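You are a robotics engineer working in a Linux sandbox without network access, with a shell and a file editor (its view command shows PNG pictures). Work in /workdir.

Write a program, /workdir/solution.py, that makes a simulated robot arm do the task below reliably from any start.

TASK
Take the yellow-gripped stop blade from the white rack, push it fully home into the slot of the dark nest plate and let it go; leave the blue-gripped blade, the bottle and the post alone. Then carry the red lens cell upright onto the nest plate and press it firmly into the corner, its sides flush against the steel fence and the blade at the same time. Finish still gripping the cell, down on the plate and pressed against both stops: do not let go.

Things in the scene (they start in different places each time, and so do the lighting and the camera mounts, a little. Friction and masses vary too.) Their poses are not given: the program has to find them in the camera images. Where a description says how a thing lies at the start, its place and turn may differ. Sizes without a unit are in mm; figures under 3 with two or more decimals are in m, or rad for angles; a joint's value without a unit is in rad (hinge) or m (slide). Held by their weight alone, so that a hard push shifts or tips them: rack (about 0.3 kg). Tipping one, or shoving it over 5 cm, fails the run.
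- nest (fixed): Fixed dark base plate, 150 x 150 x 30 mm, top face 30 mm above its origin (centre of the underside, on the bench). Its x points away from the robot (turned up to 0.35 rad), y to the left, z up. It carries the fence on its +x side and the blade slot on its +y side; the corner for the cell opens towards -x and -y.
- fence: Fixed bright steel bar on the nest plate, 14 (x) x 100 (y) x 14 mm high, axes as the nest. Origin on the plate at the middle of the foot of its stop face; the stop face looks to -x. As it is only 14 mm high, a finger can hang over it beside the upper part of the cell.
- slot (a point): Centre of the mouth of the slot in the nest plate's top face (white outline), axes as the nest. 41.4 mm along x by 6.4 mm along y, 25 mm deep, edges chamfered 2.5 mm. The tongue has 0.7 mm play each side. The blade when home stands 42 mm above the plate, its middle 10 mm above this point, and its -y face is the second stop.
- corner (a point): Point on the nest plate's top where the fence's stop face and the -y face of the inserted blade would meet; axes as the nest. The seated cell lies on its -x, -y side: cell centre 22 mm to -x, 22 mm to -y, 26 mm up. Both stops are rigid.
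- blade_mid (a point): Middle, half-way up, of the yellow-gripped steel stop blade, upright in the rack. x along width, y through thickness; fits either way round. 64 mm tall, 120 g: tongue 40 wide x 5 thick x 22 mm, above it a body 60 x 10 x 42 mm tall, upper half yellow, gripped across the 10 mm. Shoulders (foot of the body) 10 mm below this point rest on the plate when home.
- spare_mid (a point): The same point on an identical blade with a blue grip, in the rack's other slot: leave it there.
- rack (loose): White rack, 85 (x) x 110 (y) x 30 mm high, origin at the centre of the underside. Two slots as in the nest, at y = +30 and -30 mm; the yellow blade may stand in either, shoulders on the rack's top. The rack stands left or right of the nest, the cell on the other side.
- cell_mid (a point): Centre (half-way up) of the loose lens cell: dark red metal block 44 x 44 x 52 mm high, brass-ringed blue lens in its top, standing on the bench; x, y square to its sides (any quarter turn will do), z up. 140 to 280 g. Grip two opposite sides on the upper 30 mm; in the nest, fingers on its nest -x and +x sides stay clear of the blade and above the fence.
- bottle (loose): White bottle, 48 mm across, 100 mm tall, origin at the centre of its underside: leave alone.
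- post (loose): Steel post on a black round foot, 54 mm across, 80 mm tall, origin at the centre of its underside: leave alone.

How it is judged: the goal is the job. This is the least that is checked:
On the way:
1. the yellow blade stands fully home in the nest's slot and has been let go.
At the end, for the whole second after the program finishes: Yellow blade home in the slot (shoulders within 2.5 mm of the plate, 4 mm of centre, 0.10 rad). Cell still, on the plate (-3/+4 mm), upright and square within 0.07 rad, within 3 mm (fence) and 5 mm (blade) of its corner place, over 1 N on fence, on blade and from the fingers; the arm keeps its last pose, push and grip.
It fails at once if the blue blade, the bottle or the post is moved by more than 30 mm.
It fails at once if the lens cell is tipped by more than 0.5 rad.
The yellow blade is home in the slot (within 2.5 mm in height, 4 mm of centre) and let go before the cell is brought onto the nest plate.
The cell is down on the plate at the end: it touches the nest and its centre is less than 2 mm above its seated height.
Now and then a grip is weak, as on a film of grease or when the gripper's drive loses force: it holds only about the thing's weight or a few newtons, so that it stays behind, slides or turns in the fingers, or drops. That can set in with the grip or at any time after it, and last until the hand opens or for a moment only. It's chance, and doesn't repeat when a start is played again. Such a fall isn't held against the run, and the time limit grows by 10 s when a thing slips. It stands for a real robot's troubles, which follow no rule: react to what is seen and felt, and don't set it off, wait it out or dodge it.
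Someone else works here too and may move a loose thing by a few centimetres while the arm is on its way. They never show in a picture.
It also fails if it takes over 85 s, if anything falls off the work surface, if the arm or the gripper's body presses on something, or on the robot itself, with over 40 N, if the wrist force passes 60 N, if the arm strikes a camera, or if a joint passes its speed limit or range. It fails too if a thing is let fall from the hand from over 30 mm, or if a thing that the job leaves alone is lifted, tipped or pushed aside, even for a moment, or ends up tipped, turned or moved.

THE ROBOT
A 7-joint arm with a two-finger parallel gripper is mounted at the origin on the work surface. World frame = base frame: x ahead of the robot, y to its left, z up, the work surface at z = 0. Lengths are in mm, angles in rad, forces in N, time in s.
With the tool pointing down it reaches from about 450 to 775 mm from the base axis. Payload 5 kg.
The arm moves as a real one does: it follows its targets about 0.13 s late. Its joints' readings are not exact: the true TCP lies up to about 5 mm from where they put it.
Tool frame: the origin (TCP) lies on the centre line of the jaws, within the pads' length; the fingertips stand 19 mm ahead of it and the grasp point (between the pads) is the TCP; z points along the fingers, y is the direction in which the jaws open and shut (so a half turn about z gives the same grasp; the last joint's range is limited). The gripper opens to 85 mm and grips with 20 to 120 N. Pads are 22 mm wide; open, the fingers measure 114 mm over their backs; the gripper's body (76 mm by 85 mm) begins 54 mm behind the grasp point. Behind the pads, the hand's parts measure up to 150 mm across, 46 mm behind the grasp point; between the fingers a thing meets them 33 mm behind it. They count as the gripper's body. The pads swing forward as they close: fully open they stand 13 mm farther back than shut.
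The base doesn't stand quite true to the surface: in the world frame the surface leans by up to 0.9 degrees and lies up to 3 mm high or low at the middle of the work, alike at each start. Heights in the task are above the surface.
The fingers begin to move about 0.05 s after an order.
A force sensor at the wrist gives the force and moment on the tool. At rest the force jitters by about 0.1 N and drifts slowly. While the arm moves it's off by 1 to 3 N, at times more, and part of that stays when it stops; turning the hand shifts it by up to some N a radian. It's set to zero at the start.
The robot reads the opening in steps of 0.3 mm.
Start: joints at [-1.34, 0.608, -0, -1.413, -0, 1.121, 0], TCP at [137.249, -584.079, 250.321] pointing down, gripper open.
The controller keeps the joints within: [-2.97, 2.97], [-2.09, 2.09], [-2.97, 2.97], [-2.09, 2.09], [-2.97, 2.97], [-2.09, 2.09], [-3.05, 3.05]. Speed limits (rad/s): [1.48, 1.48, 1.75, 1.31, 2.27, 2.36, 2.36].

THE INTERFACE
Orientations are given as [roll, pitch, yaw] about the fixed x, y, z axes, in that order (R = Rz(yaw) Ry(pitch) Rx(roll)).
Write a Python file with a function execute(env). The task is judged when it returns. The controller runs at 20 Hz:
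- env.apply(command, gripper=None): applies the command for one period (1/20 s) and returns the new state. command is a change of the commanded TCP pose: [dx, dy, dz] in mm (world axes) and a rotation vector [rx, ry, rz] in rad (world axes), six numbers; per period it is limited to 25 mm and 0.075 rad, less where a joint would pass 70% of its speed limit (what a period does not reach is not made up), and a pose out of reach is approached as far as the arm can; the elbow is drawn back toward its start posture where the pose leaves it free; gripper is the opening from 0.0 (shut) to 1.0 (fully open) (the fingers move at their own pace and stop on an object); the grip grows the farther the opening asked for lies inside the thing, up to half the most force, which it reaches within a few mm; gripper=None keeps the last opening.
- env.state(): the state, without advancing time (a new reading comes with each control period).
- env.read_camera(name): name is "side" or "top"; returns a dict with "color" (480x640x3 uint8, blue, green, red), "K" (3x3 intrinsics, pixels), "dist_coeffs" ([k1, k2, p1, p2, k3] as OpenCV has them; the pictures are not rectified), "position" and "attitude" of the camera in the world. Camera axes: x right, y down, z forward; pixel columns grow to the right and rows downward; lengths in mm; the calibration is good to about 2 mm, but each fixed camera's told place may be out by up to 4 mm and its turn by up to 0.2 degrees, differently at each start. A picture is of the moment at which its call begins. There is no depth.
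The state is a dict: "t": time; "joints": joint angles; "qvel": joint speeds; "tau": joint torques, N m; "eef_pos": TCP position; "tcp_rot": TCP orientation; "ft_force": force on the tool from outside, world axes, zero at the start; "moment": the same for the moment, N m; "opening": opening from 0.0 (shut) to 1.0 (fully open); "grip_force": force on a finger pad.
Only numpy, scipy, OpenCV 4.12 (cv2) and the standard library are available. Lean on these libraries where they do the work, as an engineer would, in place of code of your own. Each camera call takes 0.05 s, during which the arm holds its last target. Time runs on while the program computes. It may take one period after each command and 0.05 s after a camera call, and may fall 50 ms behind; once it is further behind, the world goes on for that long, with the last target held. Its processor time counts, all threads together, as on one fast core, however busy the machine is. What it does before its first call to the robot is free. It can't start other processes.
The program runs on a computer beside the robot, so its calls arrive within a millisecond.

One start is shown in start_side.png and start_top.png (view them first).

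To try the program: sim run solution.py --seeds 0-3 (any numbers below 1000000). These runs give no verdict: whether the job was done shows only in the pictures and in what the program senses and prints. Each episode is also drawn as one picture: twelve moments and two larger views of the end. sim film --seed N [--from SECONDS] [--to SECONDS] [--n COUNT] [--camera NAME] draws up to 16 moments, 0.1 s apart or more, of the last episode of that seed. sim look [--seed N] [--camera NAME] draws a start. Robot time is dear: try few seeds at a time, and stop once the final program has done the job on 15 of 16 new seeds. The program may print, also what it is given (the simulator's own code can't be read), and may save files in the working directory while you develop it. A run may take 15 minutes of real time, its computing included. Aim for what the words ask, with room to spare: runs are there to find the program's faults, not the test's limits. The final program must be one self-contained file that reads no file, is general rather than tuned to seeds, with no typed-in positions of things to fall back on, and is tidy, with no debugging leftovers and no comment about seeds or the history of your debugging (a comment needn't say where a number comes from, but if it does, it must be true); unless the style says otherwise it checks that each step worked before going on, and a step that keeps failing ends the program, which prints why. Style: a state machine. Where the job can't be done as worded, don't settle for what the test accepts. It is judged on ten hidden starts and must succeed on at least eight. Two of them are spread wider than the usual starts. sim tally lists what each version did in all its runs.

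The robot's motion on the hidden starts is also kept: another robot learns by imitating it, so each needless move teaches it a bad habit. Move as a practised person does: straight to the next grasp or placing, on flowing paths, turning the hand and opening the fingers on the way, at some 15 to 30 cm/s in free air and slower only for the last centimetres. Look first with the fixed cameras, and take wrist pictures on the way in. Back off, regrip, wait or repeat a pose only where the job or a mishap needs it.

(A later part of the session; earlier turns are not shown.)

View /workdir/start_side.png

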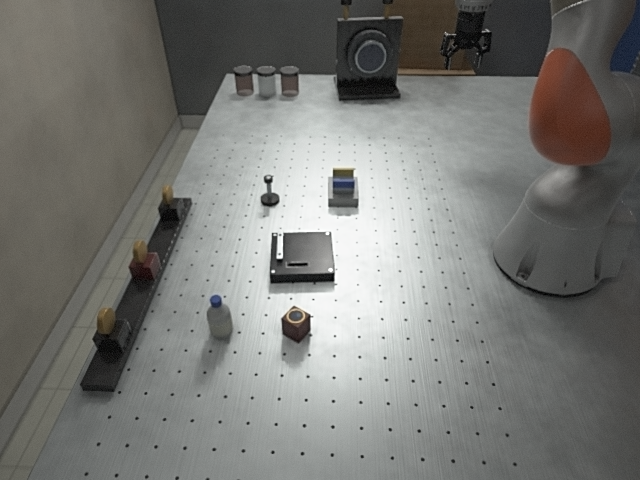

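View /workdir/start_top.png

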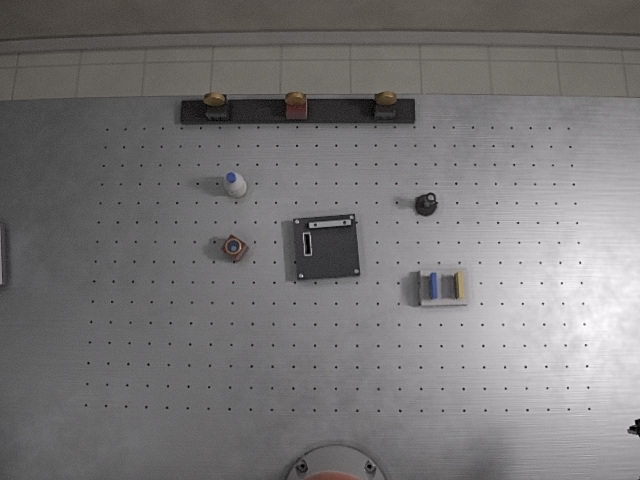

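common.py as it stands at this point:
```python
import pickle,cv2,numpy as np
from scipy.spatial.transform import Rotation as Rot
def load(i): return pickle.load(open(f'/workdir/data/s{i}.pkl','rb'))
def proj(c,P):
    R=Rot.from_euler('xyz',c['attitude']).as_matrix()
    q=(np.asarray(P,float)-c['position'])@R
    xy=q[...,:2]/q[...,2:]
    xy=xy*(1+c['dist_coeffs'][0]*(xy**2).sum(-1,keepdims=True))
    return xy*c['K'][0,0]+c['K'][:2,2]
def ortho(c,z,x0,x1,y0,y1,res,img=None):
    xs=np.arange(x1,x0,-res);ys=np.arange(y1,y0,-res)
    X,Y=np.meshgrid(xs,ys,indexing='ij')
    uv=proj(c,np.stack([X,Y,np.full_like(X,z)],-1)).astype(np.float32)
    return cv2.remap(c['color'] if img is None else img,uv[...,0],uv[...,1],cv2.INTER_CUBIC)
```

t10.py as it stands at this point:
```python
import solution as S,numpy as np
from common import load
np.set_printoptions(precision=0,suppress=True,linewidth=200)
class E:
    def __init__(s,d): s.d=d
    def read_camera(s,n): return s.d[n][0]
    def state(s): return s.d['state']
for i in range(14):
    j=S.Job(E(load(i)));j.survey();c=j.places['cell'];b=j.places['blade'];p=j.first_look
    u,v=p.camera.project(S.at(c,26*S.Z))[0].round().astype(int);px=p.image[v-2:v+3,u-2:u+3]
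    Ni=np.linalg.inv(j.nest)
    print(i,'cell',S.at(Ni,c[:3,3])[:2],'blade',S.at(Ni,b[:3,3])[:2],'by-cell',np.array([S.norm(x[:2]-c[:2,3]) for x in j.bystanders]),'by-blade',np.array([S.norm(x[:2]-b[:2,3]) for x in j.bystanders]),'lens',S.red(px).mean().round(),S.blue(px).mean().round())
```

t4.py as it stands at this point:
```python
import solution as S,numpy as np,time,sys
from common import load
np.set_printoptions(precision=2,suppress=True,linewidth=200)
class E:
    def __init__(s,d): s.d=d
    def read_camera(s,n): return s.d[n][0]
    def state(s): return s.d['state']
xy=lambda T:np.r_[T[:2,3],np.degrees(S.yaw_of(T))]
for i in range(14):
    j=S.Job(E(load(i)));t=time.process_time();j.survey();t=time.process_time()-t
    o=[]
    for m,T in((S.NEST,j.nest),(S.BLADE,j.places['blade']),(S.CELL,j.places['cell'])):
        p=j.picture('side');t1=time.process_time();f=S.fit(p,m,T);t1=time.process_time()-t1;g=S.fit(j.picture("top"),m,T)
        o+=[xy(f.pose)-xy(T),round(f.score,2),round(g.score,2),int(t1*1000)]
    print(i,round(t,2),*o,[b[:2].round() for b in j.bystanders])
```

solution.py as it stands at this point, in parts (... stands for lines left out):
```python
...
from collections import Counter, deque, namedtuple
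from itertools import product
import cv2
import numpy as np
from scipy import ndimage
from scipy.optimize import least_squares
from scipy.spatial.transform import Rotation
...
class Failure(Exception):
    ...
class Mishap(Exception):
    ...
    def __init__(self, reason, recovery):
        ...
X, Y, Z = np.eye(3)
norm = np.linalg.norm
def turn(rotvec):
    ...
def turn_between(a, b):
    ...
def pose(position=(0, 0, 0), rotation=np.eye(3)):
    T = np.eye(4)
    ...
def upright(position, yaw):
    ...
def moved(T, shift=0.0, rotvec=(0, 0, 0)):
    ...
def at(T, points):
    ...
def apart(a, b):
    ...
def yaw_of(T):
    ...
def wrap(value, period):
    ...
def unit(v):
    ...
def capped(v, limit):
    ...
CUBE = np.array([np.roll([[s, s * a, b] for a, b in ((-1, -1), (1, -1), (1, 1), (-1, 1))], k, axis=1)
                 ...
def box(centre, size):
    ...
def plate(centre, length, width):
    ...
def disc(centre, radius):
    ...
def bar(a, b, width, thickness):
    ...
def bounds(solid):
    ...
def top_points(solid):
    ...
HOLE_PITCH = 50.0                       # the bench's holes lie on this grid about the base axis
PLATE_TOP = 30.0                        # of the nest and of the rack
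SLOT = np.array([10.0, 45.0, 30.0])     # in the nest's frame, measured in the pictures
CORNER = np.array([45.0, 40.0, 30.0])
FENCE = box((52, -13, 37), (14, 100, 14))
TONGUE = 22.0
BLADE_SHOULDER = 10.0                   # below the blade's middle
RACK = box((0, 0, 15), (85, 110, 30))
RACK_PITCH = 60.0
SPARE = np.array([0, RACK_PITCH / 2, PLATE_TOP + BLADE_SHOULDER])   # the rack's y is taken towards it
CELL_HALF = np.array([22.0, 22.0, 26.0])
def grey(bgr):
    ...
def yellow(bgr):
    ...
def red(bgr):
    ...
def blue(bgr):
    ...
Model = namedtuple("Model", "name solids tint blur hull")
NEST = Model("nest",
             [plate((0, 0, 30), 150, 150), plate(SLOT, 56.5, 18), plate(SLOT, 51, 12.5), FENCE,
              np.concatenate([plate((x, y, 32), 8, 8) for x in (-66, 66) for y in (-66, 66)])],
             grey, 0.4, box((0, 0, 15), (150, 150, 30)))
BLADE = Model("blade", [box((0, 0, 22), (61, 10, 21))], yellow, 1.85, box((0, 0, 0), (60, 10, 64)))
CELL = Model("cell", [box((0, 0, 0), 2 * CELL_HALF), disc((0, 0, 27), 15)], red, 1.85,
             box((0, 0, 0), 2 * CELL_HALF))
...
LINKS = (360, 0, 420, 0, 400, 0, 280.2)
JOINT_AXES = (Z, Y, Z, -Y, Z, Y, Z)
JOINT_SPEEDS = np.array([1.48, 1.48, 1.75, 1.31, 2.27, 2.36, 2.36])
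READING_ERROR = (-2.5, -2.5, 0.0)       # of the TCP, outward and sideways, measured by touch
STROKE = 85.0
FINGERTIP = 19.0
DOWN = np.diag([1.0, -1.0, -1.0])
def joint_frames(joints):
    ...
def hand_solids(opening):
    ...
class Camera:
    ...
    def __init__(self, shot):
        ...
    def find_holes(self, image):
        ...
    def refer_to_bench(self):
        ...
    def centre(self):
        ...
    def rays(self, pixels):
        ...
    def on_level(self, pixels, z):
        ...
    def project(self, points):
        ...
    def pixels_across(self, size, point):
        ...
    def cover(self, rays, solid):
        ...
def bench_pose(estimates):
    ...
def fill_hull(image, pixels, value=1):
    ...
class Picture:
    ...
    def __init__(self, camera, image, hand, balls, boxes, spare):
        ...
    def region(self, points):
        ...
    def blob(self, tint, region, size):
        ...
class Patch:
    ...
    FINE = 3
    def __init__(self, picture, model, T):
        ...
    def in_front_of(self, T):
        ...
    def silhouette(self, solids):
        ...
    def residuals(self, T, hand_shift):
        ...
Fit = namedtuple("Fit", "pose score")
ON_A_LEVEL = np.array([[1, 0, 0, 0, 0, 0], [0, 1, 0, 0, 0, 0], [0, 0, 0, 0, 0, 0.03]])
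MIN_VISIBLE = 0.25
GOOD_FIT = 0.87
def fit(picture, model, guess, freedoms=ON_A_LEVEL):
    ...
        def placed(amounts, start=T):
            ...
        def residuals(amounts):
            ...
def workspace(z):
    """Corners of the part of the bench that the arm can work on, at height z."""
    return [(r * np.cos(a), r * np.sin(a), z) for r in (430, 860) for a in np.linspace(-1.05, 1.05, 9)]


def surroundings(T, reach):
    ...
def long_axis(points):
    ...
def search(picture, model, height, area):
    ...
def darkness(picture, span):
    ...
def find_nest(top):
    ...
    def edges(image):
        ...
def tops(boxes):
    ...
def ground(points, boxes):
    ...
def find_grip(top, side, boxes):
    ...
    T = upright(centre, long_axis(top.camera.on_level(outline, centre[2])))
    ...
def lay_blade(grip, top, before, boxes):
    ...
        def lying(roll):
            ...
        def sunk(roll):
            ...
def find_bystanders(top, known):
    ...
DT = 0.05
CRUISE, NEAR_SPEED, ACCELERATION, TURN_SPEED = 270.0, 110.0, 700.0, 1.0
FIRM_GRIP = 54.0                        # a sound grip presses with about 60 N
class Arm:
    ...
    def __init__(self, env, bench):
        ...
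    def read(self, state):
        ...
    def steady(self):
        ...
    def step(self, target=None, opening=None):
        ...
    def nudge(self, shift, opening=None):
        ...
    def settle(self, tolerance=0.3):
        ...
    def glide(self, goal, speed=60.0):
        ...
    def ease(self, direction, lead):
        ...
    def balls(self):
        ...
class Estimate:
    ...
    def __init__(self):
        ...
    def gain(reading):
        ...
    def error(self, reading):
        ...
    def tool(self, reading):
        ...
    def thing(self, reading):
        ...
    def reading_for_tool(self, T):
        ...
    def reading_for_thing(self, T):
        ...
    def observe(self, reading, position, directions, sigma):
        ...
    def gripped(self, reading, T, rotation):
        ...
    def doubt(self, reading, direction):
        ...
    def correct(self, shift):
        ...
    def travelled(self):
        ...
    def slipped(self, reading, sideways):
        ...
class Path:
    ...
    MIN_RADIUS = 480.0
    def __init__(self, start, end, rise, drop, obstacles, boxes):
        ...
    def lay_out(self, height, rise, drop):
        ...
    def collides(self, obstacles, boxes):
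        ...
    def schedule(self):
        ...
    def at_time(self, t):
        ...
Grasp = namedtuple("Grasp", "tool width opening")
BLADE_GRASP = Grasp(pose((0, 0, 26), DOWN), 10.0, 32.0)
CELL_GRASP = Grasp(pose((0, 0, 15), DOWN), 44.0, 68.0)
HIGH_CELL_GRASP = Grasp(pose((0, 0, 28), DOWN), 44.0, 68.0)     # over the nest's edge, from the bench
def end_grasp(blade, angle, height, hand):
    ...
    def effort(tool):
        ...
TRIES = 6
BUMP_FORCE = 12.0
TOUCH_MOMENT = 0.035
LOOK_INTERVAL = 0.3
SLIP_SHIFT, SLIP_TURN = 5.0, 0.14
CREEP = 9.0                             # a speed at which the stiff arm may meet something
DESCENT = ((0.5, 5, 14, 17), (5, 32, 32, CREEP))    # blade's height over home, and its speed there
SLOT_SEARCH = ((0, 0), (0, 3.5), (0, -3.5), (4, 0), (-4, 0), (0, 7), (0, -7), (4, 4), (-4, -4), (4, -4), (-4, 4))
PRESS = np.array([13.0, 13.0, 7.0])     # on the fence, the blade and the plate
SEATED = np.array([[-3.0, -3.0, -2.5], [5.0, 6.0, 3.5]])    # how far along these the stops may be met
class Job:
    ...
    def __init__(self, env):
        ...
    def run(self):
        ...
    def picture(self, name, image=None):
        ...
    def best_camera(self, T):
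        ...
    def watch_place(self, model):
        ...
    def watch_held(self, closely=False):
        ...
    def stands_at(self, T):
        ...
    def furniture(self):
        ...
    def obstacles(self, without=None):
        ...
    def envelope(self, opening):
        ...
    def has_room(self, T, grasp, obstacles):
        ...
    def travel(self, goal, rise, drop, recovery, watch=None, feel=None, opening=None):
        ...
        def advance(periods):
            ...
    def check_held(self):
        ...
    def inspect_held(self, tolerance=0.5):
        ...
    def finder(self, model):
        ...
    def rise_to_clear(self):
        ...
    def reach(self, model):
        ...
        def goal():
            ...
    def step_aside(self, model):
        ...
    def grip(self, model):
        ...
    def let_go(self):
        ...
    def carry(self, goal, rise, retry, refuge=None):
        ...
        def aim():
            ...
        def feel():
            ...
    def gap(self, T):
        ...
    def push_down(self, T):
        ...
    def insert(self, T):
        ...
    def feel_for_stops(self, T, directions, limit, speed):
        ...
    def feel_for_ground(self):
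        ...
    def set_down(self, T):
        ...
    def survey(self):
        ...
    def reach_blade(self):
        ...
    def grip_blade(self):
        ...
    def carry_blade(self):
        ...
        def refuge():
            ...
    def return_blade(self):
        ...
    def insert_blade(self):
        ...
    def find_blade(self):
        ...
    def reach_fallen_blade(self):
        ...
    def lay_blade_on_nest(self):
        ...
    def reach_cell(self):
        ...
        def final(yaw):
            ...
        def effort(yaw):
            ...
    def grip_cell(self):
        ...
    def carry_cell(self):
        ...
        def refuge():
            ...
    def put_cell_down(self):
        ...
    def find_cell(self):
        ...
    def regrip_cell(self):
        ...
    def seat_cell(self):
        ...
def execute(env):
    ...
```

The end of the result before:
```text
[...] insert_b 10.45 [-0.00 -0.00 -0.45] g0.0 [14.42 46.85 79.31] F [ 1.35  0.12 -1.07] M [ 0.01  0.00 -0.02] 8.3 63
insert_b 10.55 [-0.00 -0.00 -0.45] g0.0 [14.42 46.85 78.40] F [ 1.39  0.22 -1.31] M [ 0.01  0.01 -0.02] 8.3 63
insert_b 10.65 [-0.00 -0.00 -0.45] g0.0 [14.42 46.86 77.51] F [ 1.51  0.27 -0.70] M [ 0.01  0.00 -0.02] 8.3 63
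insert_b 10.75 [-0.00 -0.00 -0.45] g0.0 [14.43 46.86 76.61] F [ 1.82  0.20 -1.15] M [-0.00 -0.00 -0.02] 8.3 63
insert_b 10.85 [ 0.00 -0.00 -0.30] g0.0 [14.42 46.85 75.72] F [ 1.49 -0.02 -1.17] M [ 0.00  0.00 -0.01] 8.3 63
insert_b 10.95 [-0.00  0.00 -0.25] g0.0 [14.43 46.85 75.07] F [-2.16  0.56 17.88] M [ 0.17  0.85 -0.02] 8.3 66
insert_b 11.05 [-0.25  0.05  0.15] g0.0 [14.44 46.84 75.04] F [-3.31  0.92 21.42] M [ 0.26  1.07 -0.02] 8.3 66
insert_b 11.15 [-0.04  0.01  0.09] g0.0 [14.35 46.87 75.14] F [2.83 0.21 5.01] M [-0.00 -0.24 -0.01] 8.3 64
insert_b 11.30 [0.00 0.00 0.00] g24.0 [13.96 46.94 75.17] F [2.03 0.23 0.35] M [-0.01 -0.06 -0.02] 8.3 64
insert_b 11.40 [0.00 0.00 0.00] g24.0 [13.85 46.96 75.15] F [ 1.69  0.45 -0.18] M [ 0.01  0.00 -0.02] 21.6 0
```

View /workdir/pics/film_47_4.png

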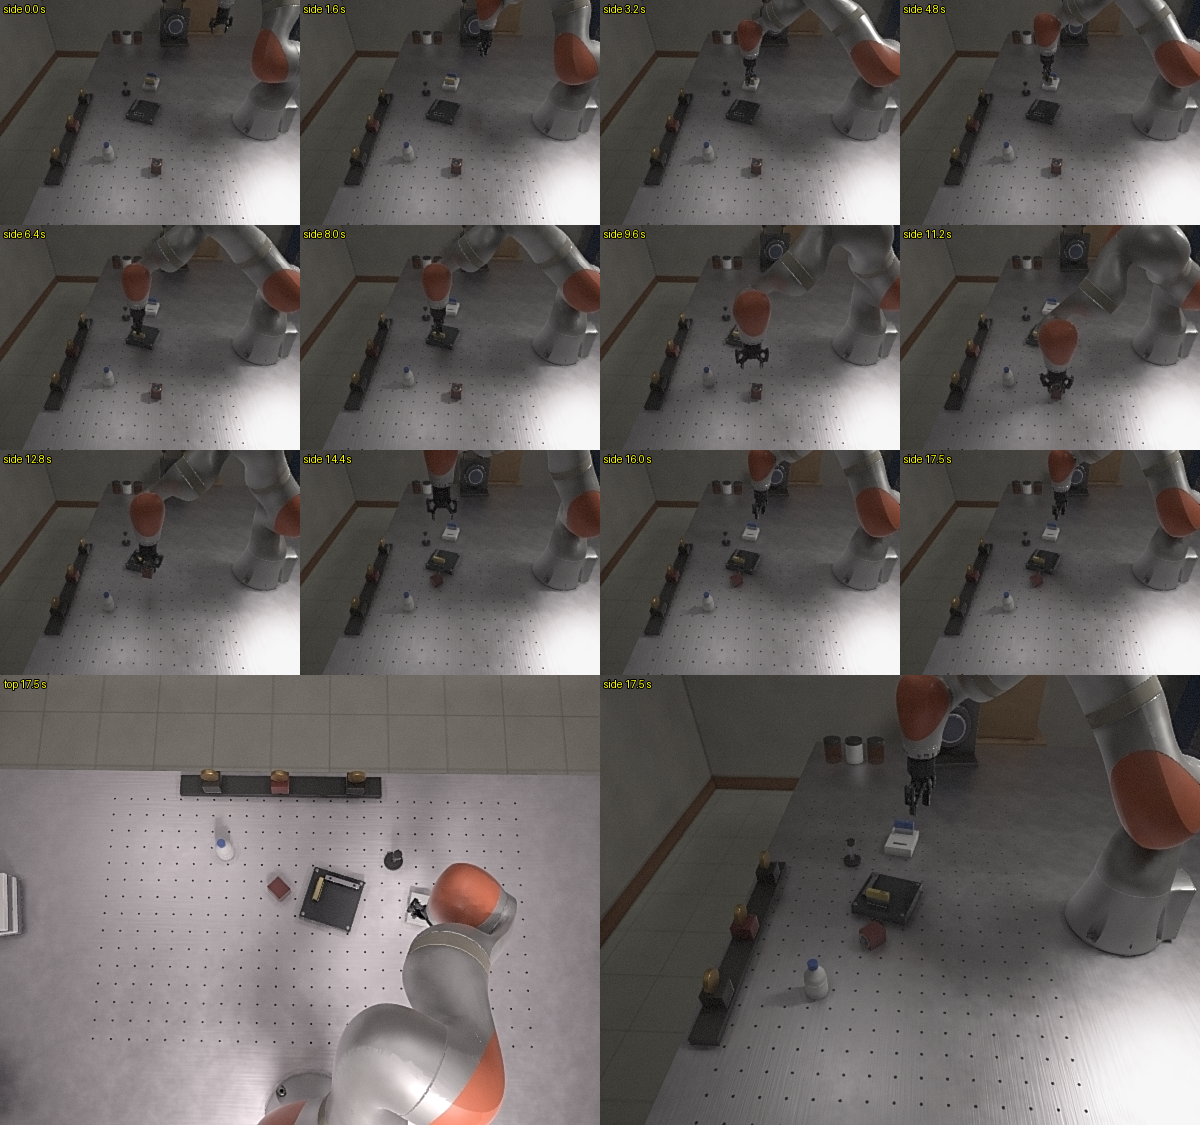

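```bash
cd /workdir && cat > t10.py <<'E'
import solution as S,numpy as np,cv2
from common import load
np.set_printoptions(precision=2,suppress=True,linewidth=200)
class E:
    def __init__(s,d): s.d=d
    def read_camera(s,n): return s.d[n][0]
    def state(s): return s.d['state']
pol=lambda p:'(%4.0f %5.2f)'%(np.hypot(p[0],p[1]),np.arctan2(p[1],p[0]))
ims=[]
for i in range(14):
    j=S.Job(E(load(i)));j.survey();c=j.places['cell'];b=j.places['blade'];p=j.first_look
    print(i,'nest',pol(j.nest[:3,3]),'%.2f'%S.yaw_of(j.nest),'cell',pol(c[:3,3]),'blade',pol(b[:3,3]),'%.2f'%S.yaw_of(b),'by',*[pol(x) for x in j.bystanders])
    if i in(7,11):
        im=np.clip(p.image,0,255).astype(np.uint8);m=p.region(S.workspace(26));im[m]=im[m]*0.7+(0,60,0);im[p.arm>0]//=2;ims.append(im)
cv2.imwrite('pics/z.png',np.hstack(ims))
E
python3 t10.py
```

View /workdir/pics/z.png

```text
0 nest ( 611 -0.02) -0.34 cell ( 663  0.63) blade ( 602 -0.36) 0.14 by ( 754  0.33) ( 767 -0.28)
1 nest ( 620  0.10) 0.31 cell ( 470  0.63) blade ( 654 -0.48) -0.05 by ( 735  0.33) ( 788 -0.31)
2 nest ( 619  0.03) -0.28 cell ( 607  0.53) blade ( 613 -0.33) -0.27 by ( 787  0.37) ( 810 -0.29)
3 nest ( 477  0.08) 0.06 cell ( 531  0.71) blade ( 548 -0.51) -0.20 by ( 813  0.31) ( 779 -0.27)
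4 nest ( 598 -0.09) -0.30 cell ( 603  0.54) blade ( 644 -0.48) -0.20 by ( 777  0.33) ( 747 -0.31)
5 nest ( 555 -0.08) -0.15 cell ( 611 -0.49) blade ( 473  0.36) -0.28 by ( 786  0.32) ( 772 -0.34)
6 nest ( 541 -0.01) -0.09 cell ( 514 -0.40) blade ( 636  0.53) -0.10 by ( 789  0.30) ( 754 -0.29)
7 nest ( 604 -0.07) -0.19 cell ( 525  0.79) blade ( 661 -0.50) 0.20 by ( 790  0.32) ( 743 -0.27)
8 nest ( 502 -0.12) 0.20 cell ( 511 -0.45) blade ( 547  0.37) -0.08 by ( 787  0.25) ( 714 -0.27)
9 nest ( 648 -0.14) 0.19 cell ( 501 -0.65) blade ( 645  0.40) 0.25 by ( 805  0.28) ( 803 -0.29)
10 nest ( 531 -0.20) -0.25 cell ( 504  0.46) blade ( 533 -0.60) 0.20 by ( 757  0.29) ( 785 -0.28)
11 nest ( 622 -0.03) -0.33 cell ( 685 -0.51) blade ( 654  0.49) -0.21 by ( 730  0.27) ( 766 -0.32)
12 nest ( 466 -0.11) -0.23 cell ( 526  0.76) blade ( 576 -0.57) -0.24 by ( 803  0.31) ( 750 -0.26)
13 nest ( 585  0.07) -0.17 cell ( 583  0.45) blade ( 608 -0.35) -0.31 by ( 818  0.33) ( 815 -0.32)
```

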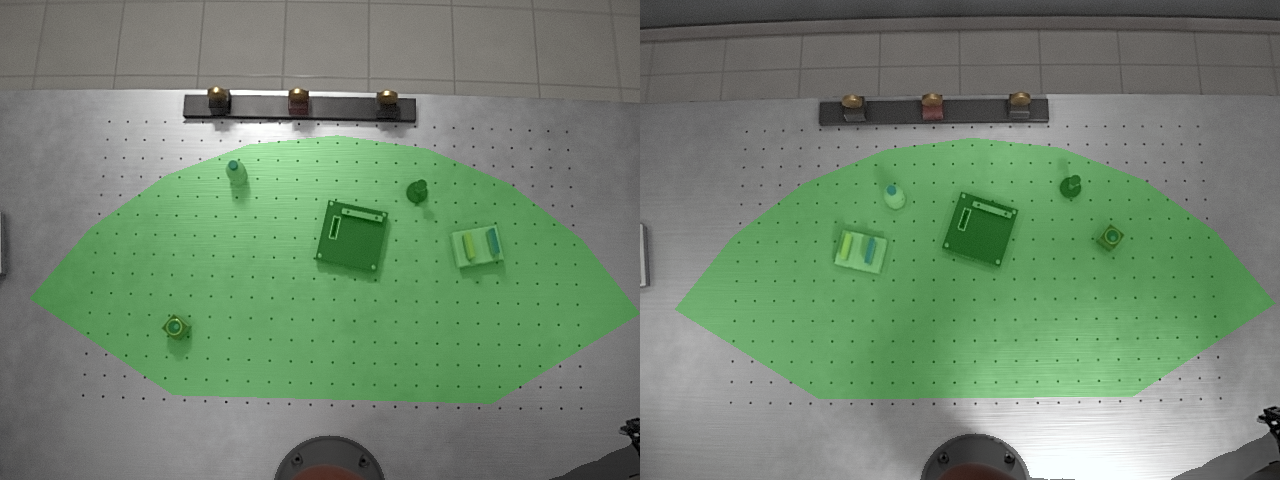

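```bash
cd /workdir && sed -i 's/np.linspace(-1.05, 1.05, 9)/np.linspace(-1.2, 1.2, 11)/' solution.py && python3 t4.py | cut -c1-170; python3 -m pyflakes solution.py 2>&1 | head; awk 'length>115{print FILENAME":"NR": "length}' solution.py
python3 - <<'E'
import re,ast
s=open('/workdir/solution.py').read();t=ast.parse(s)
names=set()
for n in ast.walk(t):
    if isinstance(n,(ast.FunctionDef,ast.ClassDef)):names.add(n.name)
    if isinstance(n,ast.Name) and isinstance(n.ctx,ast.Store):names.add(n.id)
    if isinstance(n,ast.Attribute) and isinstance(n.ctx,ast.Store):names.add(n.attr)
print([n for n in names if len(re.findall(r'\b'+n+r'\b',s))<2])
E
sed -n '/^# -* the job/,$p' solution.py
```

```text
solution.py:593: 116
['execute']
# ---------------------------------------------------------------- the job

# tool: the TCP's pose in the thing's frame; width: of the thing between the pads;
# opening: of the fingers on the way in.
Grasp = namedtuple("Grasp", "tool width opening")
BLADE_GRASP = Grasp(pose((0, 0, 26), DOWN), 10.0, 32.0)
CELL_GRASP = Grasp(pose((0, 0, 15), DOWN), 44.0, 68.0)
HIGH_CELL_GRASP = Grasp(pose((0, 0, 28), DOWN), 44.0, 68.0)     # over the nest's edge, from the bench


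def end_grasp(blade, angle, height, hand):
    """Grasp across the width of a lying blade, `height` from its middle, the hand at an angle to it."""
    face = np.sign(blade[2, 1]) * Y
    approach = -np.cos(angle) * Z - np.sin(angle) * face
    point = height * Z + 12.5 * face
    tools = [pose(point, np.c_[np.cross(jaw, approach), jaw, approach]) for jaw in (X, -X)]
    bearing = np.arctan2(blade[1, 3], blade[0, 3])

    def effort(tool):
        wound_up = abs(wrap(yaw_of(blade @ tool) - bearing, 2 * np.pi)) > 2.0
        return norm(turn_between(hand, blade @ tool)) + 10 * wound_up

    return Grasp(min(tools, key=effort), 60.0, 78.0)


TRIES = 6
BUMP_FORCE = 12.0
TOUCH_MOMENT = 0.035
LOOK_INTERVAL = 0.3
SLIP_SHIFT, SLIP_TURN = 5.0, 0.14
CREEP = 9.0                             # a speed at which the stiff arm may meet something
DESCENT = ((0.5, 5, 14, 17), (5, 32, 32, CREEP))    # blade's height over home, and its speed there
SLOT_SEARCH = ((0, 0), (0, 3.5), (0, -3.5), (4, 0), (-4, 0), (0, 7), (0, -7), (4, 4), (-4, -4), (4, -4), (-4, 4))
PRESS = np.array([13.0, 13.0, 7.0])     # on the fence, the blade and the plate
SEATED = np.array([[-3.0, -3.0, -2.5], [5.0, 6.0, 3.5]])    # how far along these the stops may be met


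class Job:
    """The state machine: each state is a method that returns the next state."""

    def __init__(self, env):
        self.env = env
        self.estimate = Estimate()
        self.cameras, self.arm, self.first_look = {}, None, None
        self.nest = self.rack = self.home = self.seat = None
        self.bystanders = []
        self.places = {}                # last known pose of each thing when not in the hand
        self.grasp = self.held = None
        self.no_load = np.zeros(3)      # the wrist force when nothing was last touched
        self.loose = False              # the grip has been weak, or the thing has slipped in it
        self.shifted = set()            # things that are no longer where they were first seen
        self.blade_home = False

    def run(self):
        state, visits = self.survey, Counter()
        while state is not None:
            visits[state] += 1
            if visits[state] > TRIES:
                raise Failure(f"{state.__name__} keeps failing")
            try:
                state = state()
            except Mishap as mishap:
                print(f"{self.arm.time:.1f} s, {state.__name__}: {mishap}")
                state = mishap.recovery

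    # ------------------------------------------------------------ seeing

    def picture(self, name, image=None):
        arm = self.arm
        tool = self.estimate.tool(arm.pose)
        hand, balls = [at(tool, solid) for solid in hand_solids(arm.opening)], arm.balls()
        boxes, spare = [], None
        if self.rack is not None:
            boxes = [at(self.nest, NEST.hull), at(self.rack, RACK)] + [at(self.home, BLADE.hull)] * self.blade_home
            spare = at(self.rack, BLADE.solids[0] + SPARE)
        if image is None:
            image = self.env.read_camera(name)["color"]
        return Picture(self.cameras[name], image, hand, balls, boxes, spare)

    def best_camera(self, T):
        """The top camera, unless the arm hides pose T from it."""
        eye = self.cameras["top"].centre
        sight = unit(T[:3, 3] - eye)
        hidden = any(norm(np.cross(centre - eye, sight)) < radius + 35 for centre, radius in self.arm.balls())
        return "side" if hidden else "top"

    def watch_place(self, model):
        """Follow a standing thing that someone may move while the hand is on its way to it."""
        known = self.places[model.name]
        picture = self.picture(self.best_camera(known))
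        found = fit(picture, model, known)
        if found is None:
            return
        if found.score < GOOD_FIT:
            found = search(picture, model, known[2, 3], surroundings(known, 90))
        if found.score < GOOD_FIT:
            if Patch(picture, model, known).visible > 0.7:
                raise Mishap(f"the {model.name} is no longer where it was", self.finder(model))
            return
        if apart(found.pose, known) > 4:
            self.shifted.add(model.name)
            weight = 1.0
        else:
            weight = 0.5 * (model.name in self.shifted)
        spin = wrap(yaw_of(found.pose) - yaw_of(known), np.pi if model is BLADE else np.pi / 2)
        self.places[model.name] = moved(known, weight * (found.pose - known)[:3, 3], weight * spin * Z)
        if model is BLADE and apart(known, self.rack) < RACK_PITCH:
            self.rack = self.places[model.name] @ np.linalg.inv(known) @ self.rack

    def watch_held(self, closely=False):
        """Measure the held thing with the side camera.

        A passing look only tells whether it has slid; a close look at the blade also
        corrects the estimate, and shows whether it has turned between the pads."""
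        model, reading = self.held, self.arm.pose
        if model is BLADE and self.grasp is not BLADE_GRASP:
            return
        picture = self.picture("side")
        expected, jaw = self.estimate.thing(reading), reading[:3, 1]
        sight = unit(expected[:3, 3] - picture.camera.centre)
        sideways = unit(np.cross(sight, Z))
        across = np.array([sideways, np.cross(sideways, sight)])
        freedoms = np.c_[across, np.zeros((2, 3))]
        if closely:
            freedoms = np.vstack([freedoms, np.r_[0, 0, 0, 0.03 * jaw]])
        found = fit(picture, model, expected, freedoms)
        if found is not None and found.score < GOOD_FIT:
            found = fit(picture, model, moved(expected, -15 * Z), freedoms)
        if found is None or found.score < GOOD_FIT:
            return
        centre = model.solids[0].mean((0, 1))
        shift, swing = at(found.pose, centre) - at(expected, centre), turn_between(expected, found.pose) @ jaw
        slide = norm(across @ shift * (closely, 1)) / SLIP_SHIFT
        alert = 0.5 if self.loose else 1.0
        turned = abs(swing) > alert * SLIP_TURN
        if slide > alert or turned:
            self.loose = True
            self.estimate.slipped(reading, sideways * closely)
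        elif not closely:
            return
        if turned:
            self.estimate.rotation = turn(swing * Y) @ self.estimate.rotation
        seen = found.pose if turned else moved(expected, shift)
        self.estimate.observe(reading, seen[:3, 3], across if closely else across[1:], 1.2)

    def stands_at(self, T):
        """Whether the blade that was just let go is seen right down in its slot at pose T."""
        found = fit(self.picture("side"), BLADE, T, np.array([[*T[:3, 0], 0, 0, 0], [*Z, 0, 0, 0]]))
        if found is None or found.score < GOOD_FIT:
            return False
        return apart(found.pose, T) < 4.5 and -5 < found.pose[2, 3] - T[2, 3] < 3.5

    # ------------------------------------------------------------ moving

    def furniture(self):
        """The nest and the rack with its blue blade, as (pose, box) pairs."""
        return [(self.nest, NEST.hull), (self.nest, FENCE), (self.rack, RACK), (self.rack, BLADE.hull + SPARE)]

    def obstacles(self, without=None):
        """Points on top of everything on the bench, with room for the bottle and post to be moved."""
        solids = self.furniture() + [(pose(place), plate((0, 0, 0), 100, 100)) for place in self.bystanders]
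        return tops(solids + [(self.places[m.name], m.hull) for m in (BLADE, CELL) if m is not without])

    def envelope(self, opening):
        """Boxes in the tool frame around the hand and what it holds."""
        boxes = [box((0, 0, -20), (22, opening + 28, 78)), box((0, 0, -65), (40, opening / 2 + 112, 70)),
                 box((0, 0, -130), (80, 88, 152))]
        if self.held:
            boxes.append(at(pose(self.estimate.x[6:], self.estimate.rotation), self.held.hull))
        return [bounds(b) for b in boxes]

    def has_room(self, T, grasp, obstacles):
        """Whether the open hand stays clear of the obstacles when it takes a thing at pose T."""
        local = at(np.linalg.inv(T @ grasp.tool), obstacles)
        return not any(((local > low - 2) & (local < high + 2)).all(1).any()
                       for low, high in self.envelope(grasp.opening))

    def travel(self, goal, rise, drop, recovery, watch=None, feel=None, opening=None):
        """Move to goal(), which may change on the way.

        watch() is called when it is time for a picture, feel() in every period."""
        arm, end = self.arm, goal()
        obstacles = self.obstacles(without=self.held) - self.estimate.error(end)
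        path = Path(arm.target, end, rise, drop, obstacles, self.envelope(opening or arm.opening))
        looks = np.linspace(path.drop_time - DT, 0.25, max(2, round(path.drop_time / LOOK_INTERVAL)))
        looks = list(looks if self.held else looks[:5]) if watch else []
        t, pace, owed = 0.0, 1.0, 0.0
        change, rate, scale = np.zeros(6), np.zeros(6), np.array([1, 1, 1, 120, 120, 120])

        def advance(periods):
            nonlocal t
            T, across = path.at_time(t + periods * DT * pace)
            made = arm.step(moved(T, across * change[:3], across * change[3:]), opening if across > 0.02 else None)
            t += made * periods * DT * pace

        while True:
            now = goal()
            left = np.r_[now[:3, 3] - end[:3, 3], turn_between(end, now)] - change
            lag = norm(left * scale)
            if t >= path.duration and lag < 0.5:
                break
            rate += 0.6 * (capped(7 * left * scale, 130) / scale - rate)
            change += rate * DT
            allowed = np.clip((path.drop_time - t) / (0.15 + lag / 130), 0, 1) if lag > 6 else 1.0
            pace = min(allowed, pace + 0.25)
            look = bool(looks) and t + 1.5 * DT * pace >= looks[-1]
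            advance(1 + owed + 0.5 * look)
            owed = 0.5 * look       # half of a picture's period is made up before it, half after
            if t > 0.2 and norm(arm.force - self.no_load) > BUMP_FORCE:
                arm.step(moved(arm.pose, 4 * unit(arm.force - self.no_load)))
                self.loose = True
                if recovery is None:
                    raise Failure("the hand is blocked")
                raise Mishap("bumped into something", recovery)
            try:
                if feel:
                    feel()
                if look:
                    looks.pop()
                    watch()
            except Mishap:
                for pace in (0.6 * pace, 0.35 * pace, 0.15 * pace):
                    advance(1)
                raise
        arm.step(goal())
        self.estimate.travelled()

    def check_held(self):
        if self.arm.opening < self.grasp.width - 5:
            model, self.held = self.held, None
            self.places[model.name] = self.estimate.thing(self.arm.pose)
            raise Mishap(f"the {model.name} has left the fingers", self.finder(model))
        self.loose |= self.arm.falters > 0 or not self.arm.firm

    def inspect_held(self, tolerance=0.5):
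        """Come to rest and see how the thing sits in the fingers."""
        self.arm.settle(tolerance)
        self.check_held()
        self.watch_held(closely=self.held is BLADE)

    def finder(self, model):
        return self.find_blade if model is BLADE else self.find_cell

    def rise_to_clear(self):
        """How far the fingertips must go up to be over the blades."""
        return max(PLATE_TOP + 42 + FINGERTIP + 5 - self.arm.target[2, 3], 0)

    def reach(self, model):
        """Bring the open fingers around a standing thing."""
        arm, grasp = self.arm, self.grasp

        def goal():
            return self.estimate.reading_for_tool(self.places[model.name] @ grasp.tool)

        depth = bounds(model.hull)[1][2] - grasp.tool[2, 3] + FINGERTIP
        around = apart(arm.target, goal()) < 8 and arm.target[2, 3] < goal()[2, 3] + depth
        if around and arm.opening > grasp.width + 8 and norm(turn_between(arm.target, goal())) < 0.2:
            self.watch_place(model)
            arm.glide(goal())
        else:
            self.travel(goal, self.rise_to_clear(), depth + 10, self.finder(model),
                        watch=lambda: self.watch_place(model), opening=grasp.opening)
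        arm.settle(0.6)

    def step_aside(self, model):
        """Swing the arm to the right until both cameras see where a thing was; returns their pictures."""
        arm, place = self.arm, self.places[model.name]
        arm.step(opening=max(arm.asked, self.grasp.opening))
        bearing = np.arctan2(place[1, 3], place[0, 3]) - 0.55
        hand = turn(np.clip(bearing, yaw_of(arm.target) - 1.5, yaw_of(arm.target) + 1.5) * Z) @ DOWN
        aside = pose(turn(bearing * Z) @ (max(norm(place[:2, 3]), 500), 0, 170), hand)
        if self.best_camera(place) != "top" or arm.joints[0] > bearing + 0.1:
            self.travel(lambda: aside, self.rise_to_clear(), 0, None)
        arm.settle(5.0)
        return self.picture("top"), self.picture("side")

    def grip(self, model):
        """Close the fingers; at the first touch, centre the hand so that the thing is not shoved."""
        arm, width = self.arm, self.grasp.width
        sideways, jaw = arm.pose[:3, 0], arm.pose[:3, 1]
        opening = min(arm.opening, width + 5 + 5 * self.estimate.doubt(arm.pose, jaw))
        for wanted in np.linspace(arm.opening, opening, 4)[1:]:
            arm.step(opening=wanted)
        self.no_load, calm = arm.steady()
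        while opening > width - 1.5:
            opening -= 1.2
            arm.step(opening=opening)
            if arm.opening > width + 1 and norm(arm.force - self.no_load) > BUMP_FORCE:
                arm.nudge(3 * Z, self.grasp.opening)
                raise Mishap("a finger is caught on something", self.finder(model))
            touch = (calm - arm.moment) @ sideways
            if arm.opening < width + 1:
                break
            if abs(touch) > TOUCH_MOMENT:
                offset = np.sign(touch) * (arm.opening + 0.5 - width) / 2
                arm.nudge(0.7 * offset * jaw, arm.opening)
                arm.nudge(0.3 * offset * jaw)
                for opening in np.linspace(arm.opening, width - 0.5, 2 + int(abs(offset) / 1.5))[1:]:
                    arm.step(opening=opening)
                break
            calm += 0.3 * (arm.moment - calm)
< truncated lines 304-364 >
...al = min(0.25 * (waited - 2), 1.6) * turn(0.6 * waited * Z)[:, 1]
                    step, wiggle = step + spiral - wiggle, spiral
            else:
                speed = np.interp(gap + arm.target[2, 3] - arm.pose[2, 3], *DESCENT)
                step -= DT * Z * (5 if waited else min(speed, CREEP) if self.loose else speed)
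            arm.nudge(step)
        return True

    def insert(self, T):
        """Put the held blade's tongue into the slot in which it stands at pose T, and let go."""
        arm, tried = self.arm, []
        self.inspect_held(0.5 if self.loose else 2.0)
        while self.gap(T) > 2.5:
            if self.gap(T) > TONGUE - 6:
                aims = (self.estimate.reading_for_thing(T @ pose((x, y, TONGUE + 2.5))) for x, y in SLOT_SEARCH)
                aim = next((a for a in aims if all(apart(a, b) > 1.5 for b in tried)), None)
                if aim is None or len(tried) > len(SLOT_SEARCH):
                    raise Failure("the blade does not go into the slot")
                if tried:
                    arm.glide(moved(arm.target, max(TONGUE + 2.5 - self.gap(T), 1) * Z))
                if not arm.glide(aim):
                    self.inspect_held()
                    continue
                tried.append(aim)
                if self.loose:
                    arm.settle()
            if self.push_down(T) and not self.loose:
                if abs(self.gap(T)) < 2.5:
                    self.estimate.observe(arm.pose, T[:3, 3], np.eye(3), 0.6)
                    break
                if self.gap(T) > TONGUE - 1.5:
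                    self.estimate.observe(arm.pose, T[:3, 3] + TONGUE * Z, Z[None], 0.5)
            arm.nudge(arm.ease(-Z, 0))
            self.watch_held(closely=True)
            if self.gap(T) <= TONGUE - 6:
                break
            print(f"{arm.time:.1f} s: the tongue has not found the slot")
        self.places[BLADE.name] = T
        self.let_go()

    def feel_for_stops(self, T, directions, limit, speed):
        """Move the held thing along each direction until it meets a stop there, near pose T.

        Tells whether it has met them all before the hand went `limit` mm too far. Only the way
        down is kept up with a weak grip."""
        arm = self.arm
        felt = np.zeros(len(directions))
        while (felt < 2).any():
            self.check_held()
            if self.loose and len(directions) > 1:
                return False
            if (directions @ (self.estimate.thing(arm.pose)[:3, 3] - T[:3, 3]) > limit).any():
                return False
            push = np.maximum(directions @ (self.no_load - arm.force), 0)
            touching = push > 3 + np.minimum(0.4 * (push.sum() - push), 4)     # more than friction would give
            felt = np.where(touching | (felt >= 2), felt + 1, 0)
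            step = np.where(felt > 0, np.clip(0.008 * (4 - push), -0.1, 0.05), speed * DT)
            arm.nudge(step @ directions + sum(arm.ease(d, 0.2) for d in directions[felt == 1]))
        return True

    def feel_for_ground(self):
        """Touch down with the open fingertips, and rise by what they swing forward in closing."""
        arm = self.arm
        arm.settle()
        zero, start = arm.steady()[0], arm.target
        while arm.force[2] - zero[2] < 3:
            if arm.target[2, 3] < start[2, 3] - 12:
                break
            arm.nudge(-7 * DT * Z)
        else:
            pad = at(self.estimate.tool(arm.pose), hand_solids(arm.opening)[0].reshape(-1, 3))
            tip = pad[pad[:, 2].argmin()]
            self.estimate.correct((ground(tip[None], self.furniture())[0] - tip[2]) * Z)
            start = moved(arm.target, (arm.pose[2, 3] - arm.target[2, 3] + 2 - 4.5 * arm.pose[2, 2]) * Z)
        arm.step(start)
        arm.settle()

    def set_down(self, T):
        """Lower the held thing onto the surface at pose T, and let go of it."""
        arm = self.arm
        while self.gap(T) > 3:
            self.inspect_held(1.0)
            over = moved(T, min(self.gap(T), 5 if self.loose else 3) * Z)
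            if arm.glide(self.estimate.reading_for_thing(over), speed=170):
                arm.settle()
                self.no_load = arm.steady()[0]
                self.feel_for_stops(T, -Z[None], 2, 6.0)
                break
        self.places[self.held.name] = T
        self.shifted.add(self.held.name)
        self.let_go()

    # ------------------------------------------------------------ states

    def survey(self):
        shots = {name: self.env.read_camera(name) for name in ("top", "side")}
        self.cameras = {name: Camera(shot) for name, shot in shots.items()}
        self.arm = Arm(self.env, bench_pose([camera.refer_to_bench() for camera in self.cameras.values()]))
        top = self.first_look = self.picture("top", shots["top"]["color"])
        self.nest = find_nest(top)
        self.home = self.nest @ pose(SLOT + BLADE_SHOULDER * Z)
        self.seat = self.nest @ pose(CORNER + CELL_HALF * (-1, -1, 1))
        for model, height in ((BLADE, PLATE_TOP + BLADE_SHOULDER), (CELL, CELL_HALF[2])):
            found = search(top, model, height, workspace(height))
            if found.score < GOOD_FIT:
                raise Failure(f"the {model.name} is not in sight")
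            self.places[model.name] = found.pose
        blade, cell = self.places[BLADE.name], self.places[CELL.name]
        side = max((1, -1), key=lambda s: blue(top.image[top.region(
            at(blade, BLADE.solids[0] + s * RACK_PITCH * Y))]).sum())
        self.rack = upright(at(blade, side * RACK_PITCH / 2 * Y) * (1, 1, 0), yaw_of(blade) + np.pi * (side < 0))
        self.bystanders = find_bystanders(top, [at(self.nest, 1.15 * NEST.hull), at(cell, 1.5 * CELL.hull),
                                                at(self.rack, box((0, 0, 36), (95, 120, 72)))])
        return self.reach_blade

    def reach_blade(self):
        self.grasp = BLADE_GRASP
        self.reach(BLADE)
        return self.grip_blade

    def grip_blade(self):
        self.grip(BLADE)
        blade = self.places[BLADE.name]
        if self.grasp is not BLADE_GRASP and self.arm.pose[2, 2] < -0.98:
            return self.lay_blade_on_nest
        seated = apart(blade, self.home) < 2 and blade[2, 2] > 0.998
        return self.insert_blade if seated and self.grasp is BLADE_GRASP else self.carry_blade

    def carry_blade(self):
        blade = self.places[BLADE.name]
        self.home = min((self.home, moved(self.home, 0, np.pi * Z)), key=lambda T: norm(turn_between(blade, T)))
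        in_rack = apart(blade, self.rack @ pose(SPARE * (1, -1, 1))) < 3 and blade[2, 2] > 0.998

        def refuge():
            over_slot = apart(self.estimate.thing(self.arm.target), blade) < 25
            return self.return_blade if in_rack and over_slot else None

        rise = TONGUE + 4 if self.grasp is BLADE_GRASP else 60
        self.carry(moved(self.home, (TONGUE + 6) * Z), rise, self.carry_blade, refuge)
        return self.insert_blade

    def return_blade(self):
        self.insert(self.places[BLADE.name])
        return self.reach_blade if self.stands_at(self.places[BLADE.name]) else self.find_blade

    def insert_blade(self):
        self.insert(self.home)
        if not self.stands_at(self.home):
            raise Mishap("the blade is not home", self.find_blade)
        self.blade_home = True
        return self.reach_cell

    def find_blade(self):
        """See where the blade has got to: home, standing in a slot, or fallen."""
        top, side = self.step_aside(BLADE)
        boxes = self.furniture()
        grip = find_grip(top, side, boxes)
        middle = grip @ pose(-22 * Z)
        if middle[2, 3] < PLATE_TOP + BLADE_SHOULDER - 6:
            self.places[BLADE.name] = lay_blade(grip, top, self.first_look, boxes)
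            return self.reach_fallen_blade
        self.places[BLADE.name] = middle
        if apart(middle, self.home) < 3 and middle[2, 3] < self.home[2, 3] + 3 and middle[2, 2] > 0.995:
            self.places[BLADE.name], self.blade_home = self.home, True
            return self.reach_cell
        if apart(middle, self.rack) < RACK_PITCH and middle[2, 2] > 0.995:
            self.places[BLADE.name] = upright(np.r_[middle[:2, 3], self.home[2, 3]], yaw_of(middle))
            self.rack = upright(self.places[BLADE.name][:3, 3], yaw_of(self.rack)) @ pose(SPARE * (1, 1, -1))
        return self.reach_blade

    def reach_fallen_blade(self):
        """Take a fallen blade by its ends.

        To stand it up, the hand leans by half of what the blade must turn. Where there is no
        room for that, the hand stays upright and first lays the blade on the nest."""
        arm, blade = self.arm, self.places[BLADE.name]
        obstacles = self.obstacles(without=BLADE)
        obstacles = obstacles[obstacles[:, 2] > blade[2, 3] - 2]
        tilt = np.arccos(blade[2, 2])
        choices = [(tilt / 2, 27.0)] * bool(abs(blade[0, 2]) < 0.6) + [(tilt, 10.0), (tilt, 20.0), (tilt, 0.0)]
        grasps = (end_grasp(blade, angle, height, arm.target) for angle, height in choices)
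        grasp = self.grasp = next((g for g in grasps if self.has_room(blade, g, obstacles)), None)
        if grasp is None:
            raise Failure("there is no room for the fingers around the fallen blade")
        self.travel(lambda: self.estimate.reading_for_tool(blade @ grasp.tool),
                    25 * (arm.target[2, 3] < 100), 30, self.find_blade, opening=grasp.opening)
        self.feel_for_ground()
        return self.grip_blade

    def lay_blade_on_nest(self):
        blade = self.places[BLADE.name]
        options = [self.nest @ pose((-25, -10, PLATE_TOP + 5), turn(yaw * Z) @ turn(roll * X))
                   for yaw in (0, np.pi) for roll in (np.pi / 2, -np.pi / 2)]
        place = min(options, key=lambda T: norm(turn_between(blade, T)))
        self.carry(moved(place, 8 * Z), 10, self.lay_blade_on_nest)
        self.set_down(place)
        return self.reach_fallen_blade

    def reach_cell(self):
        """Take the cell by the sides that need the least turning on the way to the nest's x."""
        cell, hand = self.places[CELL.name], yaw_of(self.arm.target)

        def final(yaw):
            return min((yaw_of(self.nest) + s * np.pi / 2 for s in (1, -1)), key=lambda a: abs(a - yaw))

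        def effort(yaw):
            return abs(yaw - hand) + 1.5 * abs(final(yaw) - yaw) + 10 * (abs(yaw) > 2.2)

        yaws = yaw_of(self.nest) + wrap(yaw_of(cell) - yaw_of(self.nest) + np.arange(4) * np.pi / 2, 2 * np.pi)
        obstacles = tops(self.furniture() + [(self.home, BLADE.hull)])
        for grasp, yaw in product((CELL_GRASP, HIGH_CELL_GRASP), sorted(yaws, key=effort)):
            if self.has_room(upright(cell[:3, 3], yaw), grasp, obstacles):
                break
        else:
            raise Failure("there is no room for the fingers around the cell")
        self.grasp, self.places[CELL.name] = grasp, upright(cell[:3, 3], yaw)
        self.seat = upright(self.seat[:3, 3], final(yaw))
        self.reach(CELL)
        return self.grip_cell

    def grip_cell(self):
        self.grip(CELL)
        cell = self.places[CELL.name]
        in_corner = apart(cell, self.seat) < 12 and norm(turn_between(cell, self.seat)) < 0.02
        return self.seat_cell if in_corner else self.carry_cell

    def carry_cell(self):
        axes, obstacles = self.nest[:3, :3], self.obstacles(without=CELL)

        def refuge():
            cell = self.estimate.thing(self.arm.target)
            room = norm(obstacles[:, :2] - cell[:2, 3], axis=1).min()
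            return self.put_cell_down if room > 70 else None

        self.carry(moved(self.seat, axes @ (-10, -10, 9)), 8, self.carry_cell, refuge)
        if not self.loose:
            self.arm.glide(self.estimate.reading_for_thing(moved(self.seat, axes @ (-3.5, -3.5, 2.5))))
            self.arm.settle()
            self.check_held()
        if self.loose:
            self.set_down(moved(self.seat, axes @ (-5, -5, 0)))
            raise Mishap("the cell has slipped in the fingers", self.reach_cell)
        self.no_load = self.arm.steady()[0]
        return self.seat_cell

    def put_cell_down(self):
        cell = self.estimate.thing(self.arm.target)
        self.set_down(upright(np.r_[cell[:2, 3], CELL_HALF[2]], yaw_of(cell)))
        return self.reach_cell

    def find_cell(self):
        """See where the cell has got to; it stands on the bench, the nest or the rack."""
        top, _ = self.step_aside(CELL)
        found = search(top, CELL, CELL_HALF[2], workspace(CELL_HALF[2]))
        if found.pose is not None and ground(found.pose[None, :3, 3], self.furniture())[0] > 0:
            found = search(top, CELL, PLATE_TOP + CELL_HALF[2], surroundings(found.pose, 70))
        if found.score < GOOD_FIT:
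            raise Failure("the cell is not seen standing")
        lens = top.image[top.region(at(found.pose, disc(CELL_HALF * Z, 7)))]
        if red(lens).sum() > blue(lens).sum():
            raise Failure("the cell has toppled")
        self.places[CELL.name] = found.pose
        return self.reach_cell

    def regrip_cell(self):
        """Let go of the cell on the plate, where it settles flat, to take it again."""
        offset = (self.estimate.thing(self.arm.pose)[:3, 3] - self.seat[:3, 3]) @ self.nest[:3, :3]
        self.places[CELL.name] = moved(self.seat, self.nest[:3, :3] @ (np.minimum(offset, 0) * (1, 1, 0)))
        self.let_go()
        return self.reach_cell

    def seat_cell(self):
        """Slide the cell down into the corner, and press it on the fence, the blade and the plate."""
        arm, directions = self.arm, (self.nest[:3, :3] * (1, 1, -1)).T
        if not self.feel_for_stops(self.seat, directions, SEATED[1], 7.0):
            raise Mishap("the cell gives way in the fingers", self.regrip_cell)
        steady = 0
        for _ in range(50):
            self.check_held()
            push = directions @ (self.no_load - arm.force)
            offset = directions @ (self.estimate.thing(arm.pose)[:3, 3] - self.seat[:3, 3])
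            steady = steady + 1 if (abs(push - PRESS) < 0.25 * PRESS).all() else 0
            if steady >= 6 or self.loose or (offset > SEATED[1]).any():
                break
            arm.nudge(np.clip((0.02, 0.025, 0.008) * (PRESS - push), -0.3, 0.25) @ directions)
        if steady < 6 or self.loose:
            raise Mishap("the cell does not hold the push", self.regrip_cell)
        if (offset < SEATED[0]).any():
            raise Mishap("the cell does not sit square in the corner", self.regrip_cell)
        return None


def execute(env):
    try:
        Job(env).run()
    except Failure as failure:
        print(f"Stopped: {failure}")
    else:
        print("Done: the blade is home and the cell is pressed into the corner")
Traceback (most recent call last):
  File "/workdir/t4.py", line 14, in <module>
    o+=[xy(f.pose)-xy(T),round(f.score,2),round(g.score,2),int(t1*1000)]
                                                ^^^^^^^
AttributeError: 'NoneType' object has no attribute 'score'
```

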